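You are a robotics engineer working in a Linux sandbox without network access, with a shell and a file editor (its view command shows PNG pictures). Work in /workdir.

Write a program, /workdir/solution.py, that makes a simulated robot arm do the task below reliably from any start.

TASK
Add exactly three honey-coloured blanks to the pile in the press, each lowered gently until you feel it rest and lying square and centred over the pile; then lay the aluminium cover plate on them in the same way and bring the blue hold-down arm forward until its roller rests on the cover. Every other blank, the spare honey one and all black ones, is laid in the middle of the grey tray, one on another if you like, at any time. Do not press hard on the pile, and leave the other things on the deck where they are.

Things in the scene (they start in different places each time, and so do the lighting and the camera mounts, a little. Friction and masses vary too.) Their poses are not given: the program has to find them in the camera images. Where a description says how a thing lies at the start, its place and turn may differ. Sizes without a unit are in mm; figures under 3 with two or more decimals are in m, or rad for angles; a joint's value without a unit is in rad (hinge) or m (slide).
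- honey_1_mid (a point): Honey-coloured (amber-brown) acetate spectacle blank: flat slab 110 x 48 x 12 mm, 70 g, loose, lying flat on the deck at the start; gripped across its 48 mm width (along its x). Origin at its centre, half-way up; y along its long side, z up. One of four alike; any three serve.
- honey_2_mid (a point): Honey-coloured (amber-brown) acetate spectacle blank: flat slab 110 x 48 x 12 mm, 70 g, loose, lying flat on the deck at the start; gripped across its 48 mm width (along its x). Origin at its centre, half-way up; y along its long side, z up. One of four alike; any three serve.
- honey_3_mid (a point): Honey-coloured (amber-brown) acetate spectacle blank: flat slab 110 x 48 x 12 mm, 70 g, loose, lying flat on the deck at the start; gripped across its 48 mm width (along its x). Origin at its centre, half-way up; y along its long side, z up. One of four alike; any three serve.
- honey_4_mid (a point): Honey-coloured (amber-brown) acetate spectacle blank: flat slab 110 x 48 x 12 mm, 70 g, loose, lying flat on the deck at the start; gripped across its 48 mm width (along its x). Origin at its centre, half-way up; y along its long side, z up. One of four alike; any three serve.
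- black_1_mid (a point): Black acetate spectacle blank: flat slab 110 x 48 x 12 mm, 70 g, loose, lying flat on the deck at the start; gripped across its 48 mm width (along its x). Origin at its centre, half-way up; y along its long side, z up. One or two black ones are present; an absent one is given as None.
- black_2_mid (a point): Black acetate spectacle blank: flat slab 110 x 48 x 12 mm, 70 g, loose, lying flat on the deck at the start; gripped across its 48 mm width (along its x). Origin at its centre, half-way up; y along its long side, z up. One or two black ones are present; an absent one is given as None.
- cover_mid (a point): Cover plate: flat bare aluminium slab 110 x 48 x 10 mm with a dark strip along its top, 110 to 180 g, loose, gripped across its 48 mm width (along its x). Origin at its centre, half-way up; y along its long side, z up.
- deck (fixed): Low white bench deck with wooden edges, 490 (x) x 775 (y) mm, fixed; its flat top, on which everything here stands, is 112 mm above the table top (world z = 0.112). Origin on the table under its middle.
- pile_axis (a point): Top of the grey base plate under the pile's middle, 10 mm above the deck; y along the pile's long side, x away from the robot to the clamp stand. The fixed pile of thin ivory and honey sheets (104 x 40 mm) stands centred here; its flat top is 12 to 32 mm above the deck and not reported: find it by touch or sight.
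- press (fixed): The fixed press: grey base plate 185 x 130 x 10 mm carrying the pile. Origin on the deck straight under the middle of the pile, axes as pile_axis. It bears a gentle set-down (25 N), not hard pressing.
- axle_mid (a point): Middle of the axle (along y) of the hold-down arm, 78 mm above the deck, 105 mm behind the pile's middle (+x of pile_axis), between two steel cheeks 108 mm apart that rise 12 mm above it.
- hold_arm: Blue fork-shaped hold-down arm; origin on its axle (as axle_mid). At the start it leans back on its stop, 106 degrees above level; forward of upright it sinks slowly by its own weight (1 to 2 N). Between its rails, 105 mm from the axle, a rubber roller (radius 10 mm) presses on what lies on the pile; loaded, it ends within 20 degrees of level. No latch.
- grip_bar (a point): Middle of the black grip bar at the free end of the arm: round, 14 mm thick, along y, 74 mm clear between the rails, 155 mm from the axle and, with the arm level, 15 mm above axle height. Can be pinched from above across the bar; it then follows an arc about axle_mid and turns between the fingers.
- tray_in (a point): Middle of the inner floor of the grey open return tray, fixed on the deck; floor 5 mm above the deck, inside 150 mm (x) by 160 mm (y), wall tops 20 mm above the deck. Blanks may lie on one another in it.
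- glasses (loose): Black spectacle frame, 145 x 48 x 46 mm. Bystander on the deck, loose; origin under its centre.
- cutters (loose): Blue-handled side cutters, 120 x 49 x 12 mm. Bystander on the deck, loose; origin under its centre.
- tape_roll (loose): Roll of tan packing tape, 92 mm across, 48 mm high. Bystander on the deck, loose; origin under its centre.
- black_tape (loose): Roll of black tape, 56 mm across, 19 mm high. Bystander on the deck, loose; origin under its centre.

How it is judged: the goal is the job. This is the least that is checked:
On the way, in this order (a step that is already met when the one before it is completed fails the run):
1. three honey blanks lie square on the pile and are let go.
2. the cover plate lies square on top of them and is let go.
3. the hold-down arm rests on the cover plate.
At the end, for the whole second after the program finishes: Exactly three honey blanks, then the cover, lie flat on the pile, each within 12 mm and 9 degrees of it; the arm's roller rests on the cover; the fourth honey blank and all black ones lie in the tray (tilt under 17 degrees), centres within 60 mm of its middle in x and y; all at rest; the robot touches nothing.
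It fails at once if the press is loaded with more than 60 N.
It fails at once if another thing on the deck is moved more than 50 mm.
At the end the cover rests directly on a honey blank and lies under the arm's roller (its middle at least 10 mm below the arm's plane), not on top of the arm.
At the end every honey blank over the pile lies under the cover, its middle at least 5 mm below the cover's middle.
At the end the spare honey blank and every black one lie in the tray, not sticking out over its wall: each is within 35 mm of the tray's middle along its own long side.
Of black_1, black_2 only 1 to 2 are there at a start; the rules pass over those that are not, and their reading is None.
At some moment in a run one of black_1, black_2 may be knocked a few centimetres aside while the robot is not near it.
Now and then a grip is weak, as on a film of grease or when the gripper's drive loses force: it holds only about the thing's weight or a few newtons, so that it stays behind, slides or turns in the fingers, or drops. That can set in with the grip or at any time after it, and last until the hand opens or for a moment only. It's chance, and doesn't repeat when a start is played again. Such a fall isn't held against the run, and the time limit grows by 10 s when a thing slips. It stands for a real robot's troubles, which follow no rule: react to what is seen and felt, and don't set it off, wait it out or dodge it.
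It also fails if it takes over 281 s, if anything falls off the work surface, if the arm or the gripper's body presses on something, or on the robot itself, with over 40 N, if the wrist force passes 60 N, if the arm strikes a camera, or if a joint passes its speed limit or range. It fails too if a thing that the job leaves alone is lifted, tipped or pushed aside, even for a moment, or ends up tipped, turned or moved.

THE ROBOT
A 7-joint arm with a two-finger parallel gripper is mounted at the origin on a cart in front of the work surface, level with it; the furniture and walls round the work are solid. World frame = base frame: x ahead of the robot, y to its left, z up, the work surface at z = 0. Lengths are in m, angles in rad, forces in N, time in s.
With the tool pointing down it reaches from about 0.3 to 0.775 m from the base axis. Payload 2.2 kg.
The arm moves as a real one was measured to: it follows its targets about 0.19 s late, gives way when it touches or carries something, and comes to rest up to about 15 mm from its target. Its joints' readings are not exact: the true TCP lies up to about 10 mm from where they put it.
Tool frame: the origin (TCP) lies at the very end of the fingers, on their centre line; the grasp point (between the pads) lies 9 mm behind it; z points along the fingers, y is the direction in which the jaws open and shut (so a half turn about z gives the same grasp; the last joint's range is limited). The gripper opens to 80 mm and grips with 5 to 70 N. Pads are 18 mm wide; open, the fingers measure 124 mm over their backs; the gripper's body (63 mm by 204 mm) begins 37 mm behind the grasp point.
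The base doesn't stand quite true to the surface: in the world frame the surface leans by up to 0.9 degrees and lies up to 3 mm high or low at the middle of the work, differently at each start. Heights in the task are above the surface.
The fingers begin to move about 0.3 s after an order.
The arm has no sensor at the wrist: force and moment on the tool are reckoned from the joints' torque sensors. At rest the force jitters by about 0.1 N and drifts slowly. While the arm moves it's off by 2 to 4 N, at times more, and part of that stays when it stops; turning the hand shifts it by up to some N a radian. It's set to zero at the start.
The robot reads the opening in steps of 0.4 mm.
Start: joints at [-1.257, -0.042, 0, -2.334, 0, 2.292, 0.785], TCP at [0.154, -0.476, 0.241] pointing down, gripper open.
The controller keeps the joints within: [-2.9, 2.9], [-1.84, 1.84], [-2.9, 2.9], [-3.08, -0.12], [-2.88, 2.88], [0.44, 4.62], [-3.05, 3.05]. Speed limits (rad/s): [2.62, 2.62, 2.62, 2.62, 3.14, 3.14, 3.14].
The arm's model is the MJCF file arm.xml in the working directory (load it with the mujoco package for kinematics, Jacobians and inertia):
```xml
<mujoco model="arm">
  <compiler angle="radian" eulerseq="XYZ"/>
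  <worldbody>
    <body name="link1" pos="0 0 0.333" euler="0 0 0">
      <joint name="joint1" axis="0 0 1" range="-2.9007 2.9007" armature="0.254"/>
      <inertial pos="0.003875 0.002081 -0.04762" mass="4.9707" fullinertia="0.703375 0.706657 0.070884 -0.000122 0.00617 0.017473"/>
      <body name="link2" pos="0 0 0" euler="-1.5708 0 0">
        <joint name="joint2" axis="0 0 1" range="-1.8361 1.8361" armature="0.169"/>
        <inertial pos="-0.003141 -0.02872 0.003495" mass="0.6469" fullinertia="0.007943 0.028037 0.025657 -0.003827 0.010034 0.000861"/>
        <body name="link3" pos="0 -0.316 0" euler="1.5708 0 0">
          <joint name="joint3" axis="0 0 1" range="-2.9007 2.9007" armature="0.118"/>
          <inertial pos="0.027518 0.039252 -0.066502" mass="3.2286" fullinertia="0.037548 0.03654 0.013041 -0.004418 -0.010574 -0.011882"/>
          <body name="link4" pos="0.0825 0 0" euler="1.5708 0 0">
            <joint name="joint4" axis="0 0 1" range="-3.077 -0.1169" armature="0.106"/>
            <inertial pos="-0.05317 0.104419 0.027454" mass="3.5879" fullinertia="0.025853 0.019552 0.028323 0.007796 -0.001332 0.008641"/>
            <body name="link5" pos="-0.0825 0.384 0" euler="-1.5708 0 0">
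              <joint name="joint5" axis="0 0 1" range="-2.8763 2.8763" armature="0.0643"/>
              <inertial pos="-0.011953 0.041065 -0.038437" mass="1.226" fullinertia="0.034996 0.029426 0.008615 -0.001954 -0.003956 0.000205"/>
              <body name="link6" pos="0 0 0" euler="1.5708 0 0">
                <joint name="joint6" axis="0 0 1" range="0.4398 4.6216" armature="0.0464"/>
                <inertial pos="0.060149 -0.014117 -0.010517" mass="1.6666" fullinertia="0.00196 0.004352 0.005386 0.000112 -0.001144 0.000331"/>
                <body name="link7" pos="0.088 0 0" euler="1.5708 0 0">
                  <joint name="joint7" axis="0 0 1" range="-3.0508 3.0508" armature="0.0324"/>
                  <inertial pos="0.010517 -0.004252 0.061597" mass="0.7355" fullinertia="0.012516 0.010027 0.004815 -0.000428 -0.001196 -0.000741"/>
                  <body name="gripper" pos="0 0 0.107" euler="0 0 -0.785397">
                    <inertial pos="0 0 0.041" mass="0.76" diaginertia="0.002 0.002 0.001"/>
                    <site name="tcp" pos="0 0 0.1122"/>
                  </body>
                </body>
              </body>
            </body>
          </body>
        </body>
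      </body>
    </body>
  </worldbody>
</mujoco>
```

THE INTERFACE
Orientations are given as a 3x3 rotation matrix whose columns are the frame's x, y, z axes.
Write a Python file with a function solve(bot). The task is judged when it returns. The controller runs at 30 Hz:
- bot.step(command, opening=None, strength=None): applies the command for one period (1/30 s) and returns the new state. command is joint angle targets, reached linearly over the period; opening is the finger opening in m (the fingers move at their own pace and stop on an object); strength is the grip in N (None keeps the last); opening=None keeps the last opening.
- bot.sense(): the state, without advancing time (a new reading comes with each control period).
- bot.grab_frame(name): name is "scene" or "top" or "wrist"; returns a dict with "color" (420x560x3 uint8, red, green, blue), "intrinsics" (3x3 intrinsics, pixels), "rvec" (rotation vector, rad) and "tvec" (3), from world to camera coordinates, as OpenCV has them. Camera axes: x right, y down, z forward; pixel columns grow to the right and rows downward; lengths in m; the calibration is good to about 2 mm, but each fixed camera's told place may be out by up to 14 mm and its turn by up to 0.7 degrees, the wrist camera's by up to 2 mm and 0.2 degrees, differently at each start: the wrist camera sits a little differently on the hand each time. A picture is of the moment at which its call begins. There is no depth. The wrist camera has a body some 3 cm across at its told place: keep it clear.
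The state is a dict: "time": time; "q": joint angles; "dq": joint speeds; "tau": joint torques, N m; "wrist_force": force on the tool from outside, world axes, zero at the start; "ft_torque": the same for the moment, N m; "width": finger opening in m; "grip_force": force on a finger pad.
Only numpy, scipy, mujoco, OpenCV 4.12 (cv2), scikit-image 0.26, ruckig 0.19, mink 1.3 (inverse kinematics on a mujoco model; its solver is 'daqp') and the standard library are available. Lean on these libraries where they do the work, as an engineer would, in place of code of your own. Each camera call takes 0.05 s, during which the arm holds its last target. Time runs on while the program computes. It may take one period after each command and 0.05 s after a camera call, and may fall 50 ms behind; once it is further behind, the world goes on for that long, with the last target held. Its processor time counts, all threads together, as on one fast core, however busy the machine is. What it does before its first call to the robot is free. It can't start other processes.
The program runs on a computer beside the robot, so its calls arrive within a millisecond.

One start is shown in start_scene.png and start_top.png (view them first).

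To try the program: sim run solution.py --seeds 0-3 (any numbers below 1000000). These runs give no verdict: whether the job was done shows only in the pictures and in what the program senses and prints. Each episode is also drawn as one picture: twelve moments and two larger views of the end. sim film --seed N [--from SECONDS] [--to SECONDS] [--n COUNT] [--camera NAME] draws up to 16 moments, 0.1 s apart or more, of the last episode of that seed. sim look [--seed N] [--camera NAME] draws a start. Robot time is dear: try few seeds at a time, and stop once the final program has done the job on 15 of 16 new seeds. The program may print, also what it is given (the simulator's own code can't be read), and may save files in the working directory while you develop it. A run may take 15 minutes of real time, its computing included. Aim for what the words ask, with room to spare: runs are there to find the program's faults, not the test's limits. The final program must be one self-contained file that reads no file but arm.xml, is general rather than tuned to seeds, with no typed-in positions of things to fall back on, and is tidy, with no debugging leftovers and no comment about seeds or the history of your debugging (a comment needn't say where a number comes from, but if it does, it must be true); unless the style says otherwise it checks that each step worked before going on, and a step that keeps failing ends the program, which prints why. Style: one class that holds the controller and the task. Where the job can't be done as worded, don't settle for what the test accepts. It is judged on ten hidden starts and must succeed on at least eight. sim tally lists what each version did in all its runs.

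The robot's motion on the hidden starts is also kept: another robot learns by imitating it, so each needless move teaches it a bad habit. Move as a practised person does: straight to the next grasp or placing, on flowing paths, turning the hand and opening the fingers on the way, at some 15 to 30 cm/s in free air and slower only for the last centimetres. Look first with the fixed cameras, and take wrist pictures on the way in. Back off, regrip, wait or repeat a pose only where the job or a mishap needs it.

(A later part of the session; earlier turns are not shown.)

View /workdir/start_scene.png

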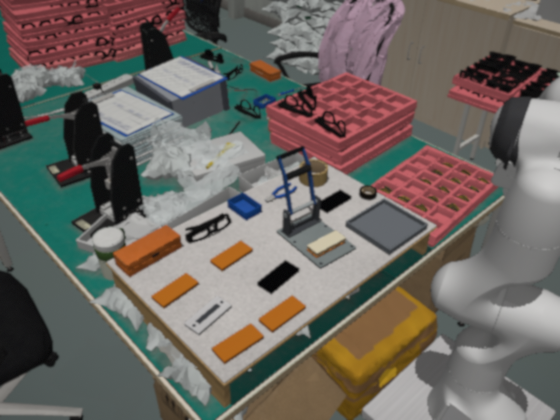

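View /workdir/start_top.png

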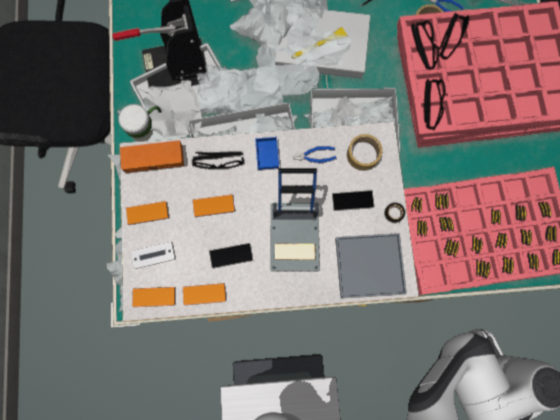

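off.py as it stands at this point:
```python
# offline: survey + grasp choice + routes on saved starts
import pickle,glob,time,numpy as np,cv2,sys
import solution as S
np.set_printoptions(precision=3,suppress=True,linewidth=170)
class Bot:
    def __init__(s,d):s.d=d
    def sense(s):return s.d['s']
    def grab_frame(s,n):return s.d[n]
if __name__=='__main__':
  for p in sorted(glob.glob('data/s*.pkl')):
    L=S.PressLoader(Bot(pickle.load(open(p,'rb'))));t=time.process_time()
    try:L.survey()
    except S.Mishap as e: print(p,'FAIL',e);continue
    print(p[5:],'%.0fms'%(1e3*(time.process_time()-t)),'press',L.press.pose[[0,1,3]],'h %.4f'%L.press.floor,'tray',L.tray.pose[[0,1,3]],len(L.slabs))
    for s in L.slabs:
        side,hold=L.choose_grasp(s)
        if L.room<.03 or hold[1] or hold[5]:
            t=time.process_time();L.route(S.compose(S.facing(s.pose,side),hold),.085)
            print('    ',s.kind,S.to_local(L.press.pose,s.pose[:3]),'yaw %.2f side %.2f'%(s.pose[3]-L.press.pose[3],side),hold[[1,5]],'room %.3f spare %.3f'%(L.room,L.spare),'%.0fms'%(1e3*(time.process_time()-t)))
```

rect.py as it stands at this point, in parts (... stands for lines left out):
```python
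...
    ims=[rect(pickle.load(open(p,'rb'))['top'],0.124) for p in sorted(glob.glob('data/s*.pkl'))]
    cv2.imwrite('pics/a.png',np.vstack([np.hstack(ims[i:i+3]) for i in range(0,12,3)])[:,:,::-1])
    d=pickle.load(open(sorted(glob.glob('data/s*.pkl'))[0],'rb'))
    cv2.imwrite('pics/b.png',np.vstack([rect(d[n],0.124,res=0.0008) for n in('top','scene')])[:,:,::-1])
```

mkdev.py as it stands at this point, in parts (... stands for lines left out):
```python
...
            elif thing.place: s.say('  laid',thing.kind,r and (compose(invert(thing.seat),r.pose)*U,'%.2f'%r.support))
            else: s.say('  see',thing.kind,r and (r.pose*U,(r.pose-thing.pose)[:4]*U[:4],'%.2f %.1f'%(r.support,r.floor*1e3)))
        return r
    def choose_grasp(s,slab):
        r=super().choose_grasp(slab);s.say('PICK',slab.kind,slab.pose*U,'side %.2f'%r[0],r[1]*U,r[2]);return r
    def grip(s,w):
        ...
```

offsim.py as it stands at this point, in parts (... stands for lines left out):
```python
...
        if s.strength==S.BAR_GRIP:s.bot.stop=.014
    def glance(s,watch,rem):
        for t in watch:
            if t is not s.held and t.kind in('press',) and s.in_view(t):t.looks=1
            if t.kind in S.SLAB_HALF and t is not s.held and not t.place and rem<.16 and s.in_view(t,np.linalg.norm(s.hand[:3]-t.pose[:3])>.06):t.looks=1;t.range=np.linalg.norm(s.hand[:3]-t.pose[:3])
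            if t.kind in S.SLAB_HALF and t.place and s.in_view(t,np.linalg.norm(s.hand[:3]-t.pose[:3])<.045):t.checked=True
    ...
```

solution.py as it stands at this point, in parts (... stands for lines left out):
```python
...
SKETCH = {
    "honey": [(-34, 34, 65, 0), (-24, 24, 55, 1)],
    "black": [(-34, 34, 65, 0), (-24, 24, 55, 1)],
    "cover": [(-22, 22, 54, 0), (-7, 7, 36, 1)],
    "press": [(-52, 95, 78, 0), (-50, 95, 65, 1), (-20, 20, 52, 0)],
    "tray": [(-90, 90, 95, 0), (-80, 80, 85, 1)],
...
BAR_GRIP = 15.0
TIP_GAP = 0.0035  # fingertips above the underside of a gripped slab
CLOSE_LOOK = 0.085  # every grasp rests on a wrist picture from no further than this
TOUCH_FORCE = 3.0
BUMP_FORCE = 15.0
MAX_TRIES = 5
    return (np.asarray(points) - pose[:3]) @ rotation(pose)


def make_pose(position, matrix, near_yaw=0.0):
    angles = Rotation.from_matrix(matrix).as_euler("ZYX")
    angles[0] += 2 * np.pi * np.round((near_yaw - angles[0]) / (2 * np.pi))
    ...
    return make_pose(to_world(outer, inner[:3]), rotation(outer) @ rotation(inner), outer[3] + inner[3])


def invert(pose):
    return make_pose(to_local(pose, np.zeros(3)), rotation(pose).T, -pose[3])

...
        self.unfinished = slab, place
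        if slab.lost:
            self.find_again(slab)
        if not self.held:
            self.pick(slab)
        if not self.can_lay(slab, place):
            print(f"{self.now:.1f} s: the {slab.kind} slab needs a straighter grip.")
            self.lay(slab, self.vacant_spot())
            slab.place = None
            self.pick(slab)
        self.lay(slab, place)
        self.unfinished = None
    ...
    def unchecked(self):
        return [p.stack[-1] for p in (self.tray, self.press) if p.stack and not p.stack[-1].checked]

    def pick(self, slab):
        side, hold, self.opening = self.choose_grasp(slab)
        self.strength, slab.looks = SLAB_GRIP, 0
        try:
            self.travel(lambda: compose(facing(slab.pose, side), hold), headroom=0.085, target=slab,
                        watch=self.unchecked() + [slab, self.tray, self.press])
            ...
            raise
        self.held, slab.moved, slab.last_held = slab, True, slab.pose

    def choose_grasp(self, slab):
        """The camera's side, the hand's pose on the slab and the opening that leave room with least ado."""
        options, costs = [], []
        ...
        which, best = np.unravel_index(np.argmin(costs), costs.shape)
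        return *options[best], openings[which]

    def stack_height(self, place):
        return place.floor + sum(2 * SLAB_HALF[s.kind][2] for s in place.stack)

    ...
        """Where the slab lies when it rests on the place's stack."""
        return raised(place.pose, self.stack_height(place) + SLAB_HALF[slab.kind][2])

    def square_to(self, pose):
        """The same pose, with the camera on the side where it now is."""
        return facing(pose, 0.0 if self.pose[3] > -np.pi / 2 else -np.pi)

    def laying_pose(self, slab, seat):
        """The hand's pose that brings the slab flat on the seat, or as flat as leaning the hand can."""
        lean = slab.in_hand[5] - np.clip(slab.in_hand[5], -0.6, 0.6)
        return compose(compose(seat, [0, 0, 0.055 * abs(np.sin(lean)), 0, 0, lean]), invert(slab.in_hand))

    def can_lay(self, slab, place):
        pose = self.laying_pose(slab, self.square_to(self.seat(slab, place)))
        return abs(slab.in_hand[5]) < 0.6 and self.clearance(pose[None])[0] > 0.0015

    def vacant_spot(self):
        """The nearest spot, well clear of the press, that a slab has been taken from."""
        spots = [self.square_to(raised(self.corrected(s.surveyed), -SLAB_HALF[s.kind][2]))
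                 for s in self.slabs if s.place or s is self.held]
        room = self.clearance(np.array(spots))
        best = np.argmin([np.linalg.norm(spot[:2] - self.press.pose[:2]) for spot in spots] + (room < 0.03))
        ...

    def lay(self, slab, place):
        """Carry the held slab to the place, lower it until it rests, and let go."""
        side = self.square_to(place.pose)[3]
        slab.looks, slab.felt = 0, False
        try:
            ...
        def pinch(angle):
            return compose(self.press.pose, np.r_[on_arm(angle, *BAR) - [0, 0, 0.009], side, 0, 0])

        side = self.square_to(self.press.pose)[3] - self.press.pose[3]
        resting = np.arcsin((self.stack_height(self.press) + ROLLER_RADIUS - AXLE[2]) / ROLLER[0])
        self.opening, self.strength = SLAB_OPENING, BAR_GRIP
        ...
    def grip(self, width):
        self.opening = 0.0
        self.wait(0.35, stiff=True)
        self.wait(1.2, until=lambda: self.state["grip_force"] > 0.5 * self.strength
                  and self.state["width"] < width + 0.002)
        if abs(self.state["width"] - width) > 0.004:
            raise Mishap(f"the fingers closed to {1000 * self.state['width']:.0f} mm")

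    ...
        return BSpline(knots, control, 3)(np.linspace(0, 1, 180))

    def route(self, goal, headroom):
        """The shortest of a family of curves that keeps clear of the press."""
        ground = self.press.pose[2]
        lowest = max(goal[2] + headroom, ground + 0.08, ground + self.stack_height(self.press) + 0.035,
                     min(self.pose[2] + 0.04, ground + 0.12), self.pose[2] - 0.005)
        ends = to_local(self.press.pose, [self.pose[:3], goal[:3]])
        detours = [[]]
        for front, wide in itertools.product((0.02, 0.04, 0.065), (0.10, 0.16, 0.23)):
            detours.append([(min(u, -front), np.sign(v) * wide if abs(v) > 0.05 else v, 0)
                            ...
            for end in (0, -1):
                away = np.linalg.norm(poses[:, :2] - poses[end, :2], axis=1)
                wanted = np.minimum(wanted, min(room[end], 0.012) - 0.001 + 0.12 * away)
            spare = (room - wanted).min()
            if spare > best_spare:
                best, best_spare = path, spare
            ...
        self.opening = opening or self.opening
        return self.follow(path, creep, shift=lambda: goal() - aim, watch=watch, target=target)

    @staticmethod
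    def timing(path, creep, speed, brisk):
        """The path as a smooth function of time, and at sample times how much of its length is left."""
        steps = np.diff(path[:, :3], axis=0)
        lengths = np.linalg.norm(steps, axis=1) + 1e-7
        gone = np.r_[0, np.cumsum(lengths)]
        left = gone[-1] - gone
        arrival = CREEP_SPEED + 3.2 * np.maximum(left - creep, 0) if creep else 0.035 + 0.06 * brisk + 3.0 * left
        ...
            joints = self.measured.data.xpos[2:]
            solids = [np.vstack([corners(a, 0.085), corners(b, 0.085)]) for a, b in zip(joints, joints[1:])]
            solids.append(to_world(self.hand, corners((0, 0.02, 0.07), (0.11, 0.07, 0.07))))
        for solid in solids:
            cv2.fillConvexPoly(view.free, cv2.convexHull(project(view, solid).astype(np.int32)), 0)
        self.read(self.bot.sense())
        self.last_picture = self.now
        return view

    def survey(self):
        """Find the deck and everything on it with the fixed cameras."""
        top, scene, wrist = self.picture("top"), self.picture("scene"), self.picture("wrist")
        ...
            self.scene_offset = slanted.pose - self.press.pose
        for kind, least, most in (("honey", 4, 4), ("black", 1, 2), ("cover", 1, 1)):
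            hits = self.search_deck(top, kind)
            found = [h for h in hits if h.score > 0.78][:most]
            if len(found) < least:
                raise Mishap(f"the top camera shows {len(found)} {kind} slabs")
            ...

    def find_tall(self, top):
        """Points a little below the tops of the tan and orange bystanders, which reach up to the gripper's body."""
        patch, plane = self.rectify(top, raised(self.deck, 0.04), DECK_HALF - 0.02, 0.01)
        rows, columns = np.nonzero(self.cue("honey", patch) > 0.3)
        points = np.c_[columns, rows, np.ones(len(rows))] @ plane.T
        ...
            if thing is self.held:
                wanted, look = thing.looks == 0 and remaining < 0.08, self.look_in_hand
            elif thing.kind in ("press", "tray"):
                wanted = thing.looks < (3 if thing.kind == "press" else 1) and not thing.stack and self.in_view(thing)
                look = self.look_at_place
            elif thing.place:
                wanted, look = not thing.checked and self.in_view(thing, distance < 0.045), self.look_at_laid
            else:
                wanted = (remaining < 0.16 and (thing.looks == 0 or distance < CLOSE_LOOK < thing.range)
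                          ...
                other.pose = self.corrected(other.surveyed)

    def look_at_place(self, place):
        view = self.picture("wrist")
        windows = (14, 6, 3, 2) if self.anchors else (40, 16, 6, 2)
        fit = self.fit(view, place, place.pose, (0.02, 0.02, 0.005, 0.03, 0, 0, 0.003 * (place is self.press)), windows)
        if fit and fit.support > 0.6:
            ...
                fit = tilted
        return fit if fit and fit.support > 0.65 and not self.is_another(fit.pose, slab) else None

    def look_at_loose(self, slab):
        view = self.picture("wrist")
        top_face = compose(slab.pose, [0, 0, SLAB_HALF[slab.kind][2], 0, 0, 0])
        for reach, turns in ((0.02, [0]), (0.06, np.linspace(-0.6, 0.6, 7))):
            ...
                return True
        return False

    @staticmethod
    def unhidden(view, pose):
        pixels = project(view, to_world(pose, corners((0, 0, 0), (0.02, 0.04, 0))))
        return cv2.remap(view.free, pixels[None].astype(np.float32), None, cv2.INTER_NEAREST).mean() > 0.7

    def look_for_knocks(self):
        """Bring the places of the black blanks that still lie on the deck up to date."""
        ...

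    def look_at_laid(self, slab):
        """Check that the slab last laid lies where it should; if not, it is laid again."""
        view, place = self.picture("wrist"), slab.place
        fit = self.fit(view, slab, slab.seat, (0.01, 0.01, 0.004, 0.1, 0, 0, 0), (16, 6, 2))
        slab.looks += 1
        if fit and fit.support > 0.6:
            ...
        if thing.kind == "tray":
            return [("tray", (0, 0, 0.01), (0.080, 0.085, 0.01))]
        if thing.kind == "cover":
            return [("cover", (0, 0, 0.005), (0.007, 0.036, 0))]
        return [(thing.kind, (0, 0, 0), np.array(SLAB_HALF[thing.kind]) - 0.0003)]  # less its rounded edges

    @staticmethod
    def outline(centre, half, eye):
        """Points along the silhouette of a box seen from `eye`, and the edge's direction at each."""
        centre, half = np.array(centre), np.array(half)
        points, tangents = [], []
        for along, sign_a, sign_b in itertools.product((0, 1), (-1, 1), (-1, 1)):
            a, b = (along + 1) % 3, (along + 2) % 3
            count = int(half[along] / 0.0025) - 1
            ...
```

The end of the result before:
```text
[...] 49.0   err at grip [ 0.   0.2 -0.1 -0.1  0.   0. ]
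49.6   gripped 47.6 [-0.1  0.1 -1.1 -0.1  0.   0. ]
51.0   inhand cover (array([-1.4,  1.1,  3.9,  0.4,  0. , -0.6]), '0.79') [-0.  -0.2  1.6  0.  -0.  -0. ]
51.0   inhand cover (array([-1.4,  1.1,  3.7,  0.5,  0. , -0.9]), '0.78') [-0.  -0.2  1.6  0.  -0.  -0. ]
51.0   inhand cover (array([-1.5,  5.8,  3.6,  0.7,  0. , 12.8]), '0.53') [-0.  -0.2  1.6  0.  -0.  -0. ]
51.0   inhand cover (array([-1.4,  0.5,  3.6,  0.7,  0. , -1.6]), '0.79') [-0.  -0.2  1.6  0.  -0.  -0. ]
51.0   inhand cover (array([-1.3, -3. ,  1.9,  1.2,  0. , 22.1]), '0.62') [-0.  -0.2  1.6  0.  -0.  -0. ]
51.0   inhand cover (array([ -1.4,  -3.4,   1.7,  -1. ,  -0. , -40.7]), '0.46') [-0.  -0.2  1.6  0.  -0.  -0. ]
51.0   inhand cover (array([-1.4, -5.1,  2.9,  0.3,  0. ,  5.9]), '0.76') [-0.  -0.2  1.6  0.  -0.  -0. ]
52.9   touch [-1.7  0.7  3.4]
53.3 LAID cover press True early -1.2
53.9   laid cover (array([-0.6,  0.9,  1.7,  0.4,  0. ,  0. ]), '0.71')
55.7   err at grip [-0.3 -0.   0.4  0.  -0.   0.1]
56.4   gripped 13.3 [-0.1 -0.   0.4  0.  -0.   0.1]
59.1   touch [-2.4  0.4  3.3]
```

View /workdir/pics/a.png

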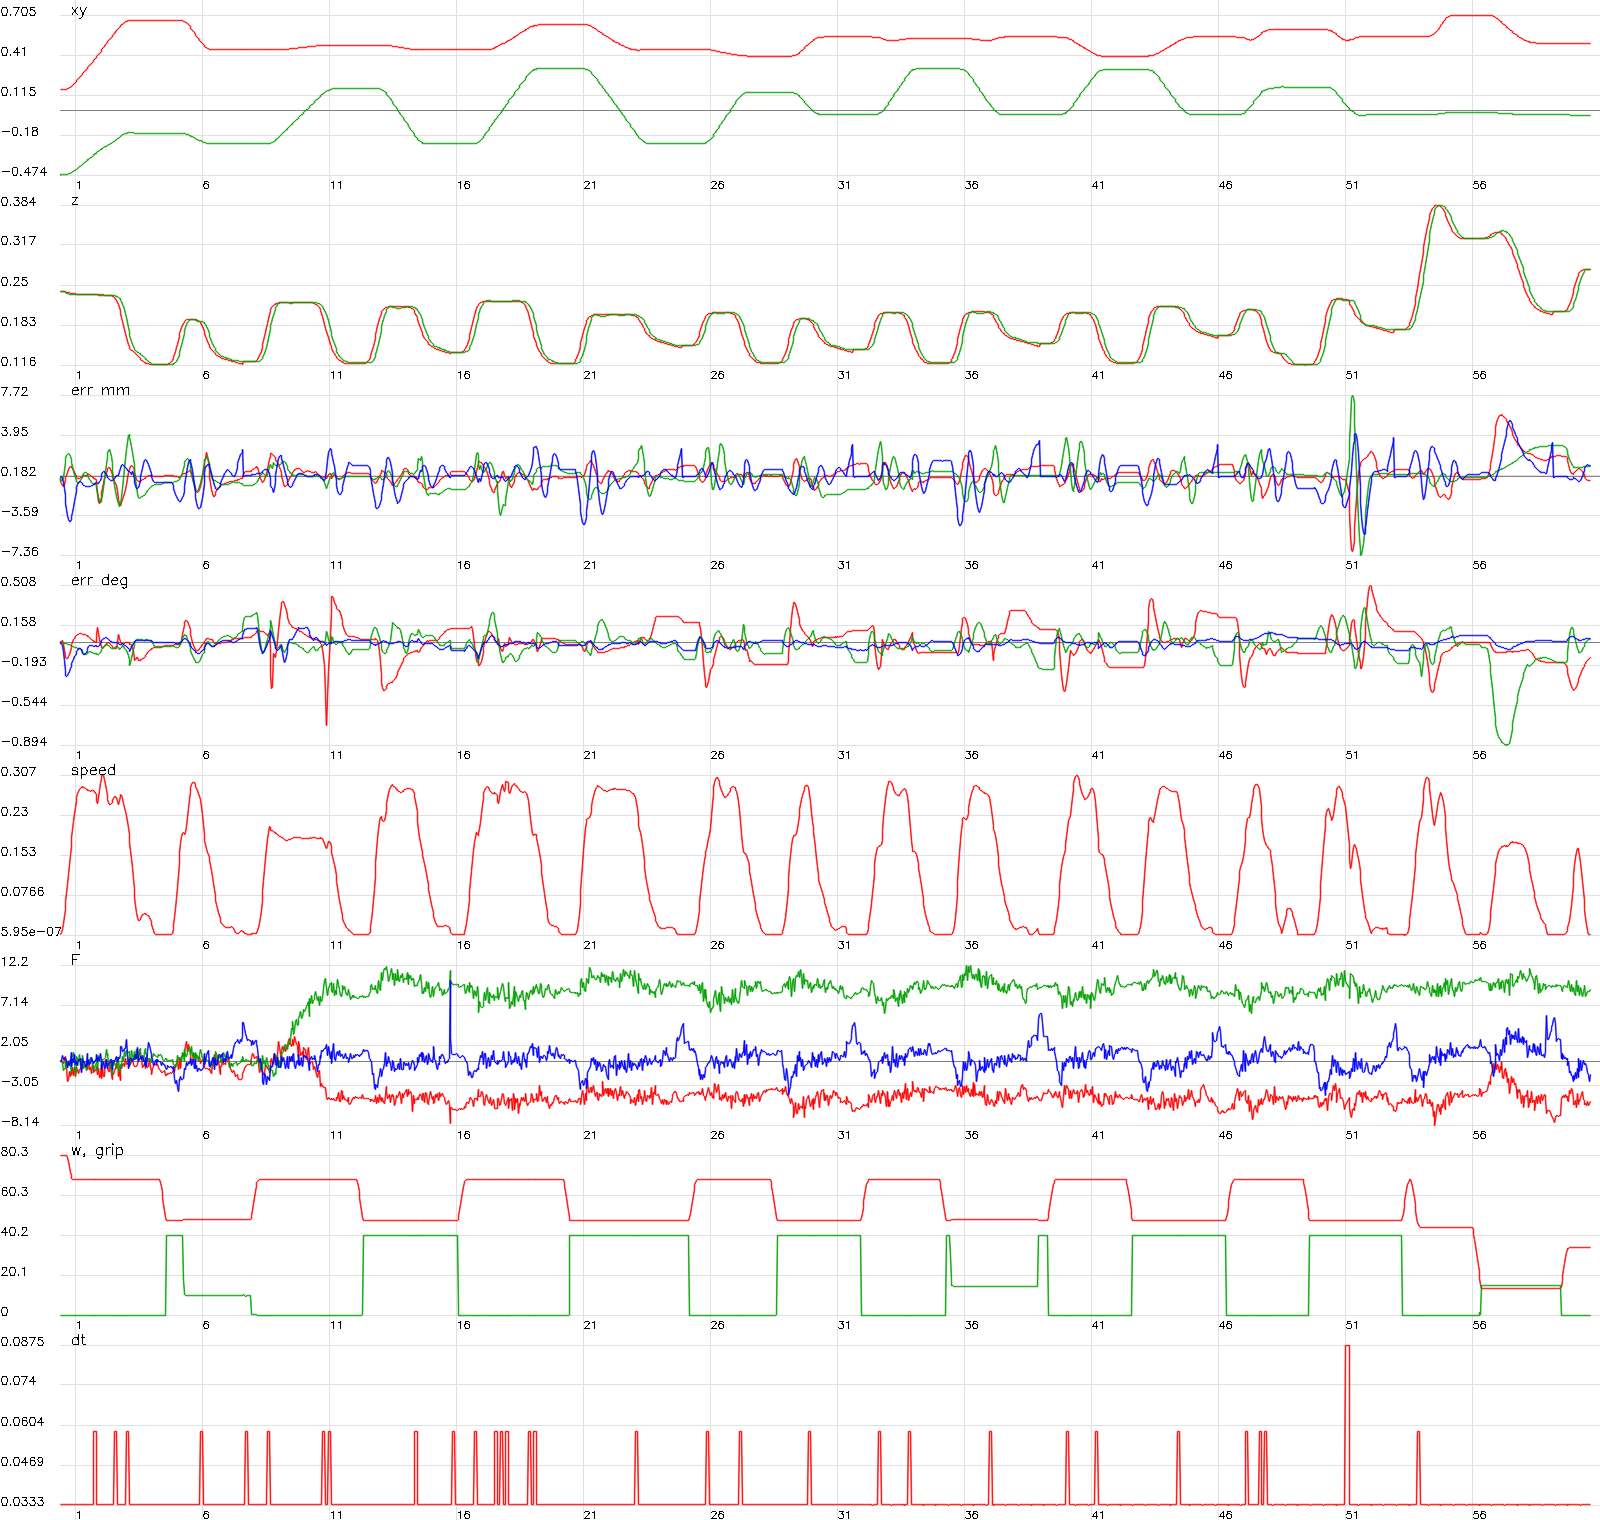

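View /workdir/pics/film_15_1.png

```bash
cd /workdir; cat > sheet.py <<'E'
import pickle,sys,cv2,numpy as np,solution as S
from types import SimpleNamespace as R
d=pickle.load(open(sys.argv[1],'rb'));t0,t1=float(sys.argv[2]),float(sys.argv[3]);ims=[]
for i,(n,st,f) in enumerate(d['frames']):
    if t0<=st['time']<=t1:
        im=f['color'].copy();Rm=cv2.Rodrigues(np.array(f['rvec']))[0];v=R(matrix=f['intrinsics']@np.c_[Rm,f['tvec']]);eye=-Rm.T@f['tvec']
        fs=[x for x in d['fits'] if x[0]==i and x[1]==n and x[4]]
        if fs:
            _,_,k,g,r=max(fs,key=lambda x:x[4].support)
            for _,c,h in S.PressLoader.shape(R(kind=k,floor=r.floor)):
                for p in S.project(v,S.to_world(r.pose,S.PressLoader.outline(c,h,S.to_local(r.pose,eye))[0])):cv2.circle(im,tuple(np.round(p).astype(int)),1,(0,255,0),-1)
        cv2.putText(im,'%.1f'%st['time'],(5,18),0,.6,(255,255,0),2);ims.append(im)
ims=ims[:12];ims+=[0*ims[0]]*(-len(ims)%3)
cv2.imwrite('pics/b.png',np.vstack([np.hstack(ims[i:i+3]) for i in range(0,len(ims),3)])[:,:,::-1])
E
python sheet.py data/r24687769.pkl 44 70
```

View /workdir/pics/b.png

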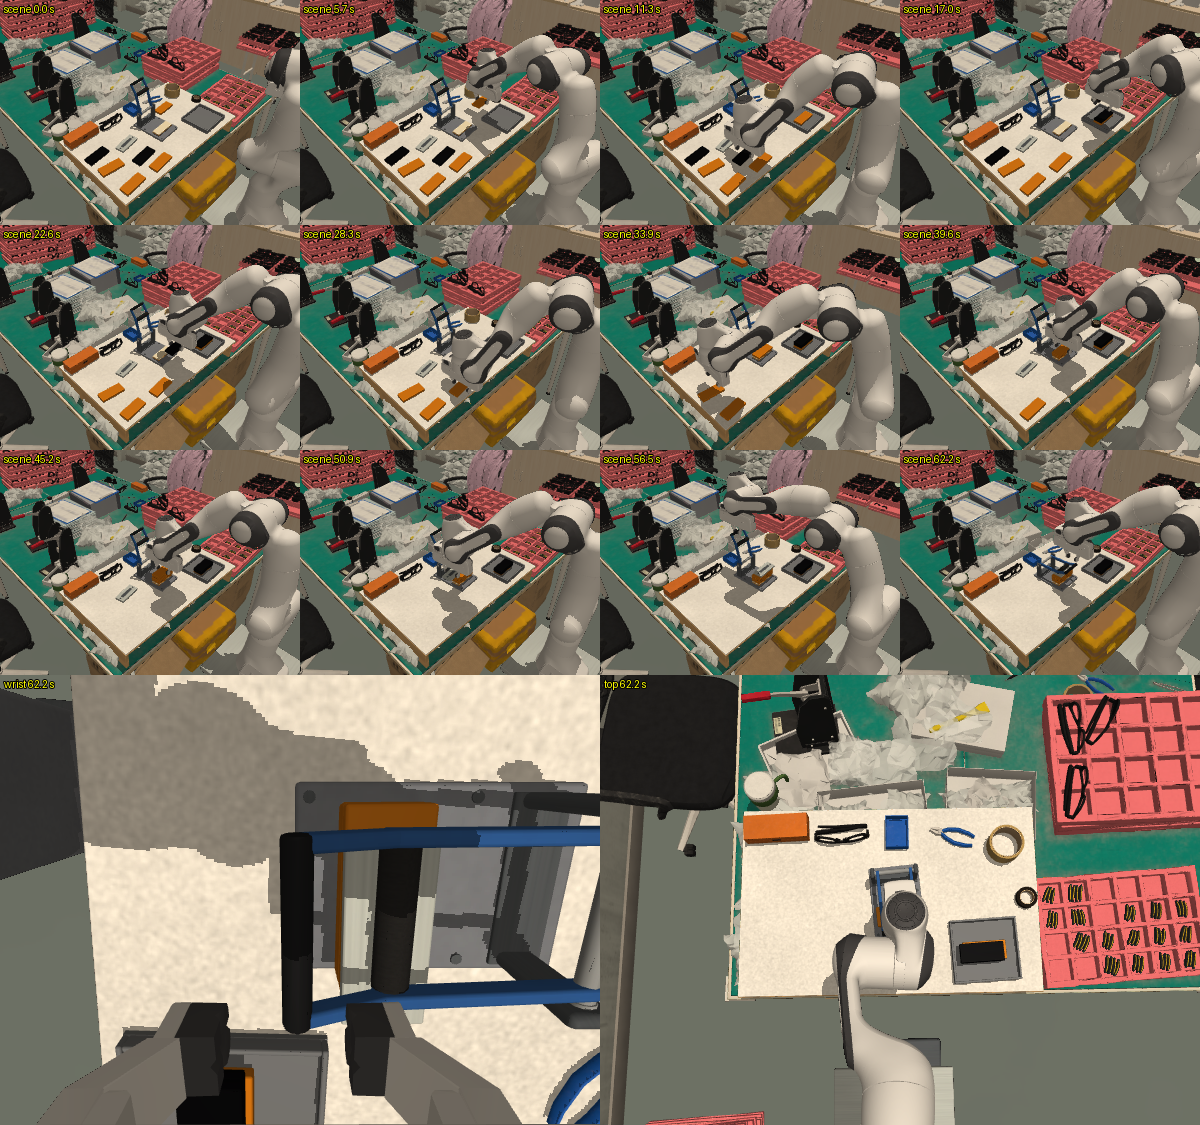

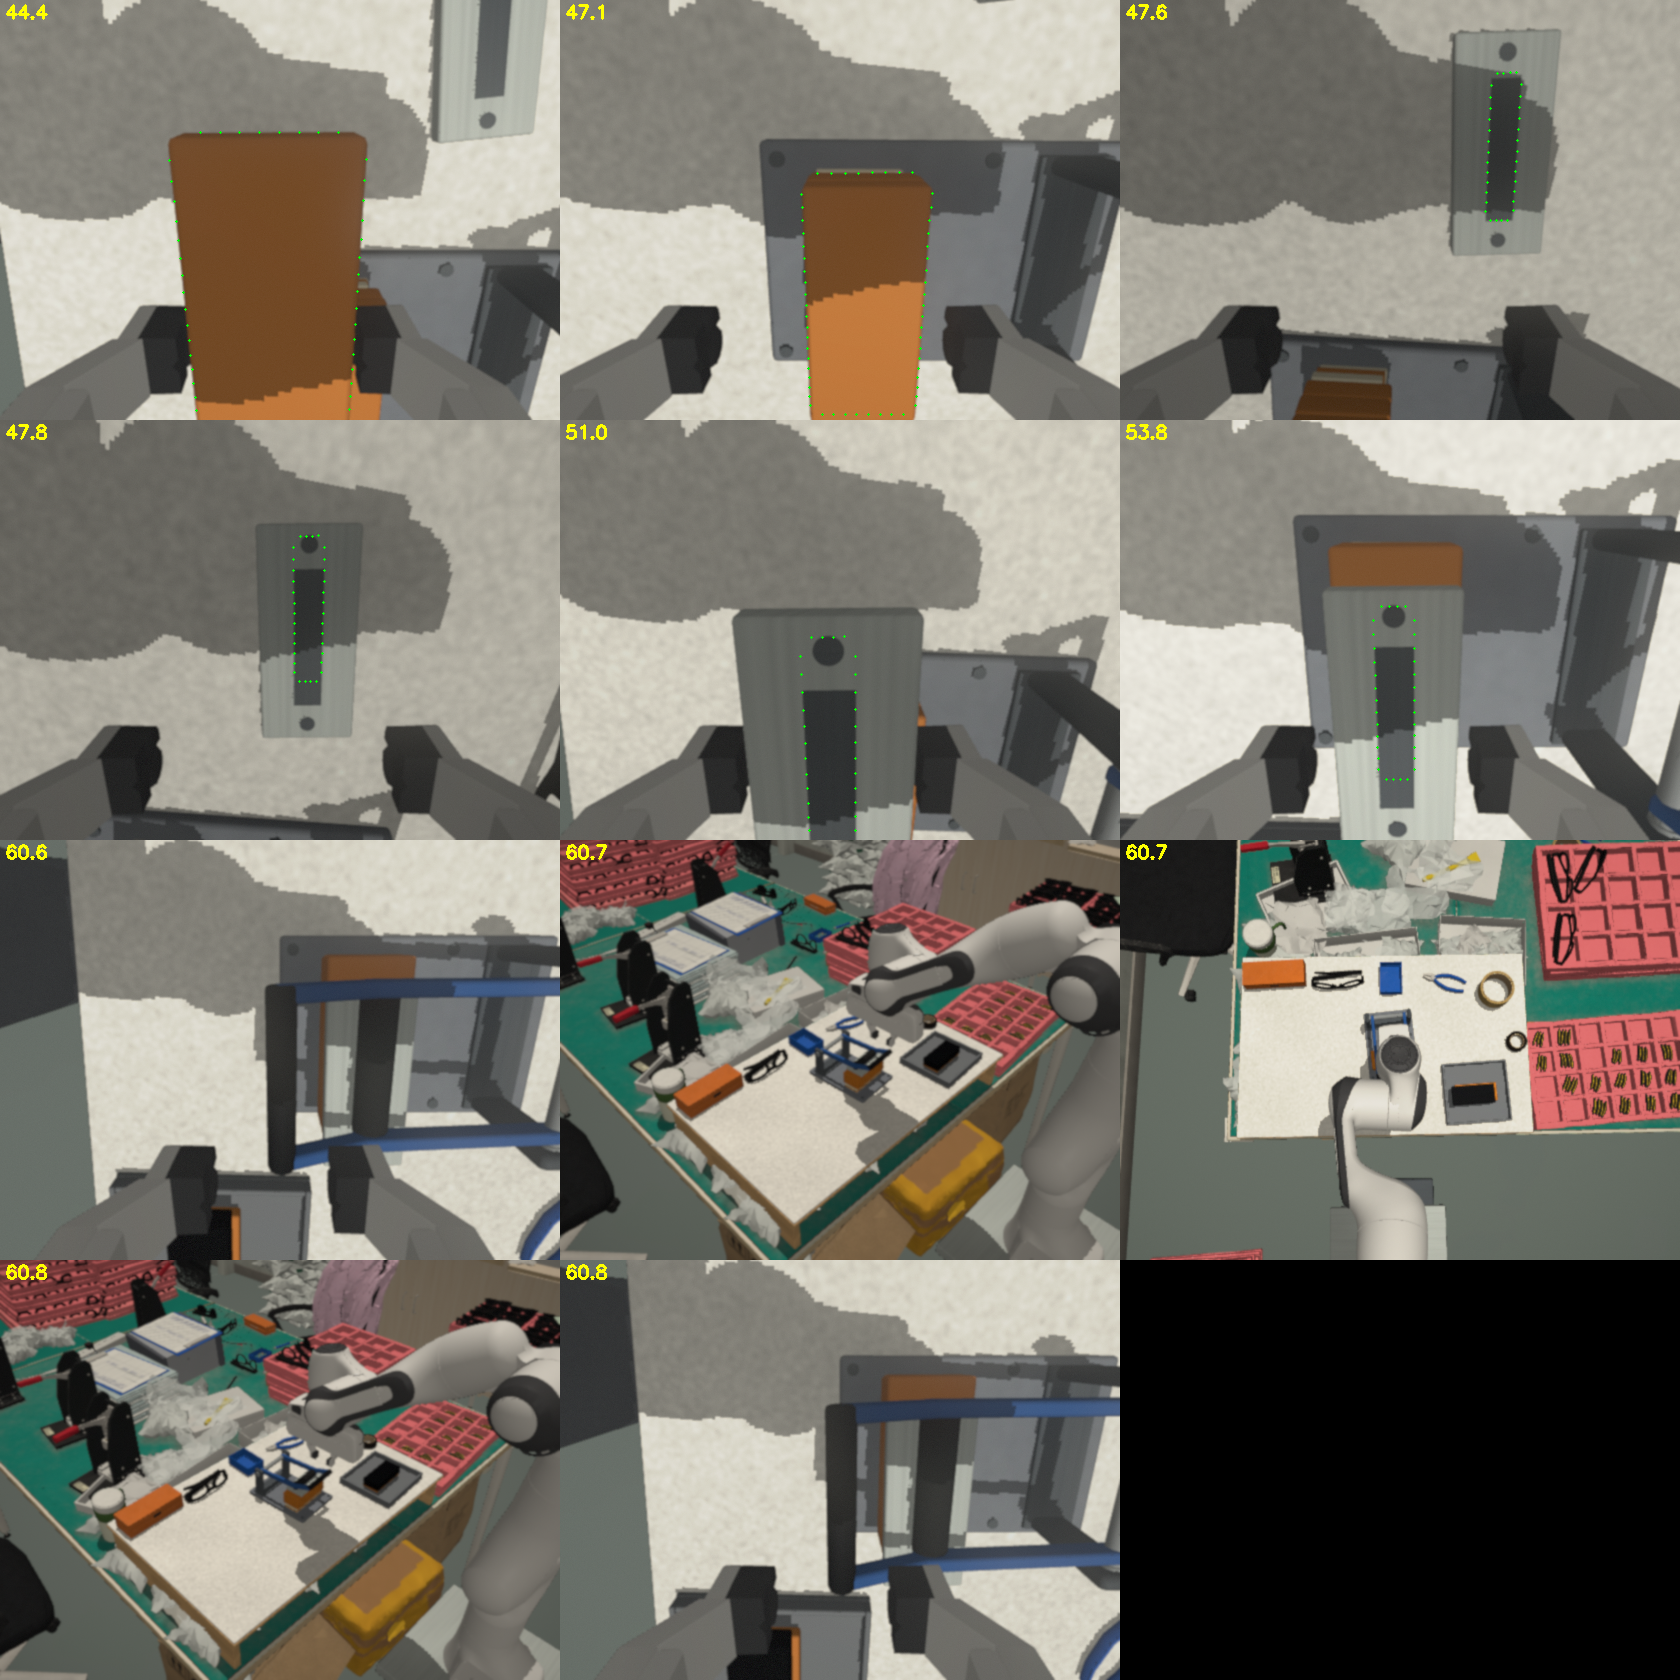

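```bash
cd /workdir; python - <<'E'
import pickle,numpy as np,solution as S
d=pickle.load(open('data/r24687769.pkl','rb'))
press=np.array([.5427,-.0293,.1141,np.radians(5.2),0,0])
for l in d['log']:
    if 56.3<l[0]<59.5 and int(l[0]*30)%3==0:
        p=S.to_local(press,l[3][:3])+[0,0,.009]-S.AXLE
        print('%.2f r %.1f ang %.1f'%(l[0],1e3*np.hypot(p[0],p[2]),np.degrees(np.arctan2(p[2],-p[0]))-5.53),l[4]['wrist_force'].round(1))
E
cat > ed.py <<'E'
s=open('/workdir/solution.py').read()
def between(a,b,new):
    global s
    i=s.index(a);j=s.index(b,i);s=s[:i]+new+s[j:]
def rep(a,b):
    global s
    assert s.count(a)==1,(s.count(a),a);s=s.replace(a,b)
def save(): open('/workdir/solution.py','w').write(s)
E
python - <<'E'
from ed import *
# cover model
rep('"cover": [(-22, 22, 54, 0), (-7, 7, 36, 1)],','"cover": [(-22, 22, 56, 0), (-3.5, 3.5, 50.5, 1), (-3.5, 3.5, 43.5, 0), (-7, 7, 36, 1)],')
rep('''            return [("cover", (0, 0, 0.005), (0.007, 0.036, 0))]''','''            return [("cover", (0, 0, 0.005), (0.007, 0.036, 0))] + [
                ("cover", (0, y, 0.005), (0.004, 0.004, 0)) for y in (-0.047, 0.047)]''')
rep('''        points, tangents = [], []
''','''        if half[0] == half[1]:
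            around = np.linspace(0, 2 * np.pi, 10, endpoint=False)
            ring = np.c_[np.cos(around), np.sin(around), 0 * around]
            return centre + ring * half, np.cross(ring, (0, 0, 1))
        points, tangents = [], []
''')
rep('''"""Points along the silhouette of a box seen from `eye`, and the edge's direction at each."""''','''"""Points along the silhouette of a box (if square, a dot) seen from `eye`, and the edge's direction there."""''')
rep('''        for solid in solids:
            cv2.fillConvexPoly(view.free, cv2.convexHull(project(view, solid).astype(np.int32)), 0)
''','''        for solid in solids:
            self.hide(view, solid)
''')
rep('''    def survey(self):''','''    @staticmethod
    def hide(view, solid):
        cv2.fillConvexPoly(view.free, cv2.convexHull(project(view, solid).astype(np.int32)), 0)

    def close_up(self, slab):
        """A wrist picture of a slab. The cover is known by its dark marks, so for it broad shadows are evened out."""
        view = self.picture("wrist")
        if slab.kind == "cover":
            middle = compose(view.hand, slab.in_hand) if slab is self.held else slab.pose
            span = np.linalg.norm(np.diff(project(view, to_world(middle, [(-0.012, 0, 0), (0.012, 0, 0)])), axis=0))
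            size = int(np.clip(span, 30, 120)) | 1
            grey = view.color.max(axis=2)
            ground = cv2.morphologyEx(cv2.blur(grey, (3, 3)), cv2.MORPH_CLOSE, np.ones((size, size)))
            view.color = cv2.cvtColor(cv2.divide(grey, ground, scale=200), cv2.COLOR_GRAY2RGB)
        return view

    def survey(self):''')
rep('''    def look_at_loose(self, slab):
        view = self.picture("wrist")''','''    def look_at_loose(self, slab):
        view = self.close_up(slab)''')
rep('''        view = self.picture("wrist")
        hits = []''','''        view = self.close_up(slab)
        hits = []''')
rep('''        view = self.picture("wrist")
        slab.looks += 1''','''        view = self.close_up(slab)
        slab.looks += 1''')
rep('''        view, place = self.picture("wrist"), slab.place
''','''        view, place = self.close_up(slab), slab.place
        if len(place.stack) > 1 and place.stack[-2].kind == slab.kind:
            ends_below = corners((0, 0.055, -0.012), (0.03, 0.003, 0.016))
            self.hide(view, to_world(facing(slab.seat, view.hand[3]), ends_below))
''')
rep("self.in_view(thing, distance < 0.045), self.look_at_laid","self.in_view(thing, distance < 0.07), self.look_at_laid")
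rep('found = [h for h in hits if h.score > 0.78][:most]','found = [h for n, h in enumerate(hits[:most]) if h.score > (0.66 if n < least else 0.8)]')
# grip
between("        self.wait(1.2, until=lambda: self.state[\"grip_force\"]","        if abs(self.state",'''        self.wait(1.2, until=lambda: self.state["width"] < width + 0.001)
        self.wait(2 * PERIOD)
''')
# routes
between("        detours = [[]]","        paths = [",'''        unseen = self.press.range == np.inf and ends[0, 1] * ends[1, 1] < 0
        detours = [] if unseen else [[]]
        for front, wide in itertools.product((0.02, 0.04, 0.065), (0.10, 0.16, 0.23)):
            leave, arrive = ([(-front, np.sign(v) * wide if abs(v) > 0.05 else v, 0)] if u > -front else []
                             for u, v, _ in ends)
            detours.append(leave + [(-front, 0, 0)] * int(unseen) + arrive)
        lowest += 0.015 * unseen
''')
rep("spare = (room - wanted).min()","spare = min((room - wanted).min(), np.hypot(*poses[:, :2].T).min() - 0.31)")
rep('"""The shortest of a family of curves that keeps clear of the press."""','"""The shortest of a family of curves that keeps clear of the press, over the pile if that is still unseen."""')
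# grasp choice
between("    def choose_grasp(","    def stack_height",'''    def choose_grasp(self, slab, place):
        """The camera's side, the hand's pose on the slab and the opening that leave room with least ado."""
        shift, lean, lift = (a.ravel() for a in np.meshgrid(np.linspace(-0.024, 0.024, 5), np.linspace(-0.5, 0.5, 9),
                                                            (0, 0.002)))
        holds = np.zeros((len(shift), 6))
        holds[:, 1], holds[:, 5] = shift, lean
        holds[:, 2] = TIP_GAP - SLAB_HALF[slab.kind][2] + 0.007 * abs(lean) + lift
        plain = 40 * abs(shift) + 5 * abs(lean) + 200 * lift
        bearing = np.arctan2(slab.pose[1], slab.pose[0])
        options = []
        for side in slab.pose[3] + np.pi * np.arange(-2, 3):
            last_joint = abs(bearing - side - np.pi / 4)
            if last_joint > 2.85:
                continue
            poses = compose(facing(slab.pose, side), holds)
            regrip = self.clearance(compose(self.square_to(self.seat(slab, place), side), holds)) < LAYING_ROOM
            costs = (plain + 3 * regrip + last_joint + 0.5 * abs(side - self.pose[3])
                     + 500 * np.maximum(0.012 - self.clearance(poses), 0))
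            for opening, extra in ((SLAB_OPENING, 0), (NARROW_OPENING, 0.3)):
                total = costs + extra + 200 * np.maximum(0.003 - self.finger_room(poses, opening, slab), 0)
                options.append((total.min(), side, holds[np.argmin(total)], opening))
        return min(options, key=lambda option: option[0])[1:]

''')
between("    def square_to(","    def laying_pose",'''    @staticmethod
    def square_to(pose, yaw):
        """A symmetric thing's pose, turned for a hand that keeps its camera to the left or right as at `yaw`."""
        return facing(pose, 0.0 if yaw > -np.pi / 2 else -np.pi)

''')
rep("self.square_to(self.seat(slab, place)))\n        return abs(slab.in_hand[5]) < 0.6 and self.clearance(pose[None])[0] > 0.0015","self.square_to(self.seat(slab, place), self.pose[3]))\n        return abs(slab.in_hand[5]) < 0.6 and self.clearance(pose[None])[0] > LAYING_ROOM - 0.002")
rep("-SLAB_HALF[s.kind][2]))\n                 for s in self.slabs if s.place","-SLAB_HALF[s.kind][2]), self.pose[3])\n                 for s in self.slabs if s.place")
rep("self.square_to(place.pose)[3]","self.square_to(place.pose, self.pose[3])[3]")
rep("self.square_to(self.press.pose)[3]","self.square_to(self.press.pose, self.pose[3])[3]")
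rep("TOUCH_FORCE = 3.0","LAYING_ROOM = 0.002  # least gap between the gripper's body and the press's stand at a set-down\nTOUCH_FORCE = 3.0")
rep("""        if not self.held:
            self.pick(slab)
""","""        if not self.held:
            if place is self.press and self.press.range == np.inf:
                self.visit_press()
            self.pick(slab, place)
""")
rep("""            slab.place = None
            self.pick(slab)""","""            slab.place = None
            self.pick(slab, place)""")
rep("""    def pick(self, slab):
        side, hold, self.opening = self.choose_grasp(slab)
        self.strength, slab.looks = SLAB_GRIP, 0
""",'''    def visit_press(self):
        """Look at the pile from close by, should no picture have caught it in passing."""
        over = self.square_to(compose(self.press.pose, (-0.03, 0, 0.11, 0, 0, 0)), self.pose[3])
        self.travel(lambda: over, headroom=0.0, watch=[self.press])
        self.look_at_place(self.press)
        if self.press.range == np.inf:
            raise Mishap("the wrist camera does not find the press")

    def pick(self, slab, place):
        side, hold, self.opening = self.choose_grasp(slab, place)
        self.strength, slab.looks, self.press.looks = SLAB_GRIP, 0, 0
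''')
rep('(3 if thing.kind == "press" else 1)','(2 if thing.kind == "press" else 1)')
between("def make_pose(","def invert(",'''def make_pose(position, matrix, near_yaw):
    angles = Rotation.from_matrix(matrix).as_euler("ZYX")
    angles[..., 0] += 2 * np.pi * np.round((near_yaw - angles[..., 0]) / (2 * np.pi))
    return np.concatenate([position, angles], axis=-1)


def compose(outer, inner):
    inner = np.asarray(inner, float)
    return make_pose(to_world(outer, inner[..., :3]), rotation(outer) @ rotation(inner), outer[3] + inner[..., 3])


''')
rep("raised(self.deck, 0.04), DECK_HALF - 0.02","raised(self.deck, 0.039), DECK_HALF - 0.02")
save()
E
sed -i 's/def choose_grasp(s,slab)/def choose_grasp(s,slab,pl)/; s/choose_grasp(slab)/choose_grasp(slab,pl)/' offsim.py mkdev.py; sed -i 's/and s.in_view(t):t.looks=1$/and s.in_view(t):t.looks=1;t.range=.1;s.pl=1/; s/.presslooks.,l.press.looks/"pl",l.press.range/; s/r\[1\]\[\[1,5\]\]/r[1][[1,2,5]]/' offsim.py
cat > t3.py <<'E'
# replay cover pictures
import pickle,sys,numpy as np,solution as S,time
from off import Bot
from types import SimpleNamespace as R
d=pickle.load(open(sys.argv[1],'rb'));U=np.array([1e3,1e3,1e3,57.3,57.3,57.3]);seen=set()
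for i,n,k,g,r in d['fits']:
    if k=='cover' and n=='wrist' and i not in seen:
        seen.add(i);_,st,f=d['frames'][i];L=S.PressLoader(Bot(dict(s=st,wrist=f)))
        sl=R(kind='cover',pose=g,floor=0,tumbled=False);t=time.process_time();v=L.close_up(sl)
        for h in L.match(v,'cover',S.raised(g,.005),np.array([.025,.025]),[0],.003)[:2]:
            r=L.fit_loose(v,sl,h);print('%.1f %.2f'%(st['time'],h.score),r and (r.pose*U,S.compose(S.invert(v.hand),r.pose)*U,r.support),'%.0f ms'%(1e3*(time.process_time()-t)))
E
python t3.py data/r24687769.pkl
export OMP_NUM_THREADS=1; (python offsim.py 0 4 0.8 >o1 2>&1 & python offsim.py 4 8 1.2 >o2 2>&1 & python offsim.py 8 12 >o3 2>&1; wait); cat o1 o2 o3
```

```text
56.32 r 155.9 ang 105.9 [-3.6 10.7  2.7]
56.42 r 156.1 ang 105.9 [-4.  10.1  1.8]
56.52 r 156.1 ang 105.9 [-3.9 10.1  1.8]
56.62 r 156.2 ang 105.8 [-2.9  9.9  1. ]
56.72 r 156.2 ang 105.0 [-2.   9.9 -0.3]
56.82 r 156.1 ang 102.6 [-0.3 10.  -2. ]
56.92 r 156.4 ang 98.4 [-0.   9.8  2.1]
57.02 r 156.8 ang 92.9 [-0.7 10.5  0.7]
57.12 r 157.3 ang 86.9 [-1.1  9.3  0.7]
57.22 r 157.8 ang 80.8 [-2.2  9.9  2.7]
57.32 r 158.3 ang 74.6 [-2.  10.4  2.1]
57.42 r 158.8 ang 68.4 [-2.2 10.4  3.4]
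57.52 r 158.3 ang 62.1 [-2.  11.1  3.4]
57.62 r 157.3 ang 55.7 [-2.2  9.5  3.3]
57.72 r 156.4 ang 49.2 [-3.7 10.4  2.7]
57.82 r 155.6 ang 42.7 [-3.9 10.6  4.2]
57.92 r 155.0 ang 36.3 [-5.4 11.1  2.4]
58.02 r 154.4 ang 29.9 [-5.9 10.9  3. ]
58.12 r 154.1 ang 23.8 [-4.5 10.1  2.6]
58.22 r 153.9 ang 18.3 [-5.2 11.1  1.9]
58.32 r 153.8 ang 13.8 [-3.9 10.9  1.2]
58.42 r 153.8 ang 10.3 [-5.1  9.7  1.3]
58.52 r 153.8 ang 7.7 [-4.5 10.9  0.8]
58.62 r 153.9 ang 5.9 [-4.7  9.9  0.8]
58.72 r 153.9 ang 4.5 [-4.3  9.1  0.8]
58.82 r 153.9 ang 3.6 [-4.3  9.6  0.5]
58.92 r 154.0 ang 2.9 [-6.7  9.4  5.8]
59.02 r 153.9 ang 2.9 [-6.3  9.6  3.1]
59.12 r 153.9 ang 2.8 [-7.   9.4  4.3]
59.22 r 153.9 ang 2.8 [-7.8  9.5  5.5]
59.32 r 153.9 ang 2.9 [-6.9  9.5  2.7]
59.42 r 153.9 ang 2.9 [-6.9  9.7  2.8]
47.6 0.92 (array([598.457, 159.868, 116.432,  11.144,   0.   ,   0.   ]), array([-51.695, -37.06 , -91.046, 181.78 ,   0.055,  -0.057]), np.float64(1.0)) 32 ms
47.8 0.95 (array([598.126, 158.969, 117.506,  11.   ,   0.   ,   0.   ]), array([-14.231,  -5.516, -78.386, 180.463,   0.014,  -0.08 ]), np.float64(1.0)) 30 ms
51.0 0.76 (array([520.269,  31.941, 227.792,   7.824,   0.212,  -0.025]), array([  1.331,  13.509,   3.932, 180.422,   0.   ,  -0.048]), np.float64(0.96875)) 31 ms
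53.8 0.96 (array([543.499, -43.275, 178.486,   5.658,   0.   ,   0.   ]), array([  0.969,  14.455, -29.998, 180.385,   0.145,   0.001]), np.float64(1.0)) 29 ms
data/s23524480.pkl
   grasp honey [ 0.251 -0.097] side 0.16 [0.    0.001 0.5  ] 0.068 room 0.018
Done after 59 s.
   err [3.137 2.686 3.469] ik 0.0000 v 1.4758100216038035 unchecked 0 pl 0.1 rmin 0.4026563425135447
data/s23524682.pkl
Done after 57 s.
   err [1.974 2.23  3.458] ik 0.0000 v 1.185751656462183 unchecked 0 pl 0.1 rmin 0.40787278497990476
data/s23526049.pkl
   grasp honey [ 0.256 -0.09 ] side 0.03 [-0.012  0.001  0.5  ] 0.068 room 0.013
Done after 51 s.
   err [3.    3.165 3.48 ] ik 0.0000 v 1.2759395159720228 unchecked 0 pl 0.1 rmin 0.37575900753966696
data/s23526082.pkl
   grasp honey [ 0.203 -0.105] side -0.25 [-0.024  0.002  0.375] 0.068 room 0.012
Done after 59 s.
   err [1.873 2.572 3.51 ] ik 0.0000 v 1.1443737407627752 unchecked 0 pl 0.1 rmin 0.3822345162378094
data/s23531679.pkl
Done after 59 s.
   err [3.034 2.536 4.174] ik 0.0000 v 1.0550903748770968 unchecked 0 pl 0.1 rmin 0.3834566064211437
data/s23532764.pkl
   grasp cover [ 0.206 -0.123] side 0.37 [0.024 0.002 0.5  ] 0.068 room 0.015
Done after 60 s.
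   err [2.795 3.217 4.167] ik 0.0000 v 1.4390086833663318 unchecked 0 pl 0.1 rmin 0.3551314656838488
data/s23533337.pkl
   grasp honey [ 0.161 -0.164] side -3.16 [-0.012 -0.001 -0.25 ] 0.068 room 0.021
Done after 58 s.
   err [3.063 2.413 2.871] ik 0.0000 v 1.2558715616092817 unchecked 0 pl 0.1 rmin 0.4343313599702925
data/s23535345.pkl
Done after 49 s.
   err [2.314 2.063 3.007] ik 0.0000 v 1.2221098926687275 unchecked 0 pl 0.1 rmin 0.41515060833341355
data/s23539888.pkl
Done after 48 s.
   err [2.29  1.732 2.914] ik 0.0000 v 1.2737538235403292 unchecked 0 pl 0.1 rmin 0.41791701805760767
data/s23540046.pkl
   grasp honey [ 0.161 -0.175] side -3.07 [ 0.     0.    -0.125] 0.068 room 0.010
Done after 49 s.
   err [2.212 2.247 2.79 ] ik 0.0000 v 1.117639048387558 unchecked 0 pl 0.1 rmin 0.43150077699995687
data/s23540172.pkl
Done after 58 s.
   err [2.532 2.028 3.587] ik 0.0000 v 1.2935576930328057 unchecked 0 pl 0.1 rmin 0.41350326420949685
data/s23542683.pkl
   grasp black [ 0.157 -0.214] side -0.15 [ 0.024 -0.001  0.   ] 0.068 room 0.008
   tight route 4.0 0.0008928941804350055 0.008285338084360756 0.06910447493095431
Done after 55 s.
   err [2.311 3.156 2.795] ik 0.0000 v 1.0977525969919244 unchecked 0 pl 0.1 rmin 0.40924312771078414
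```

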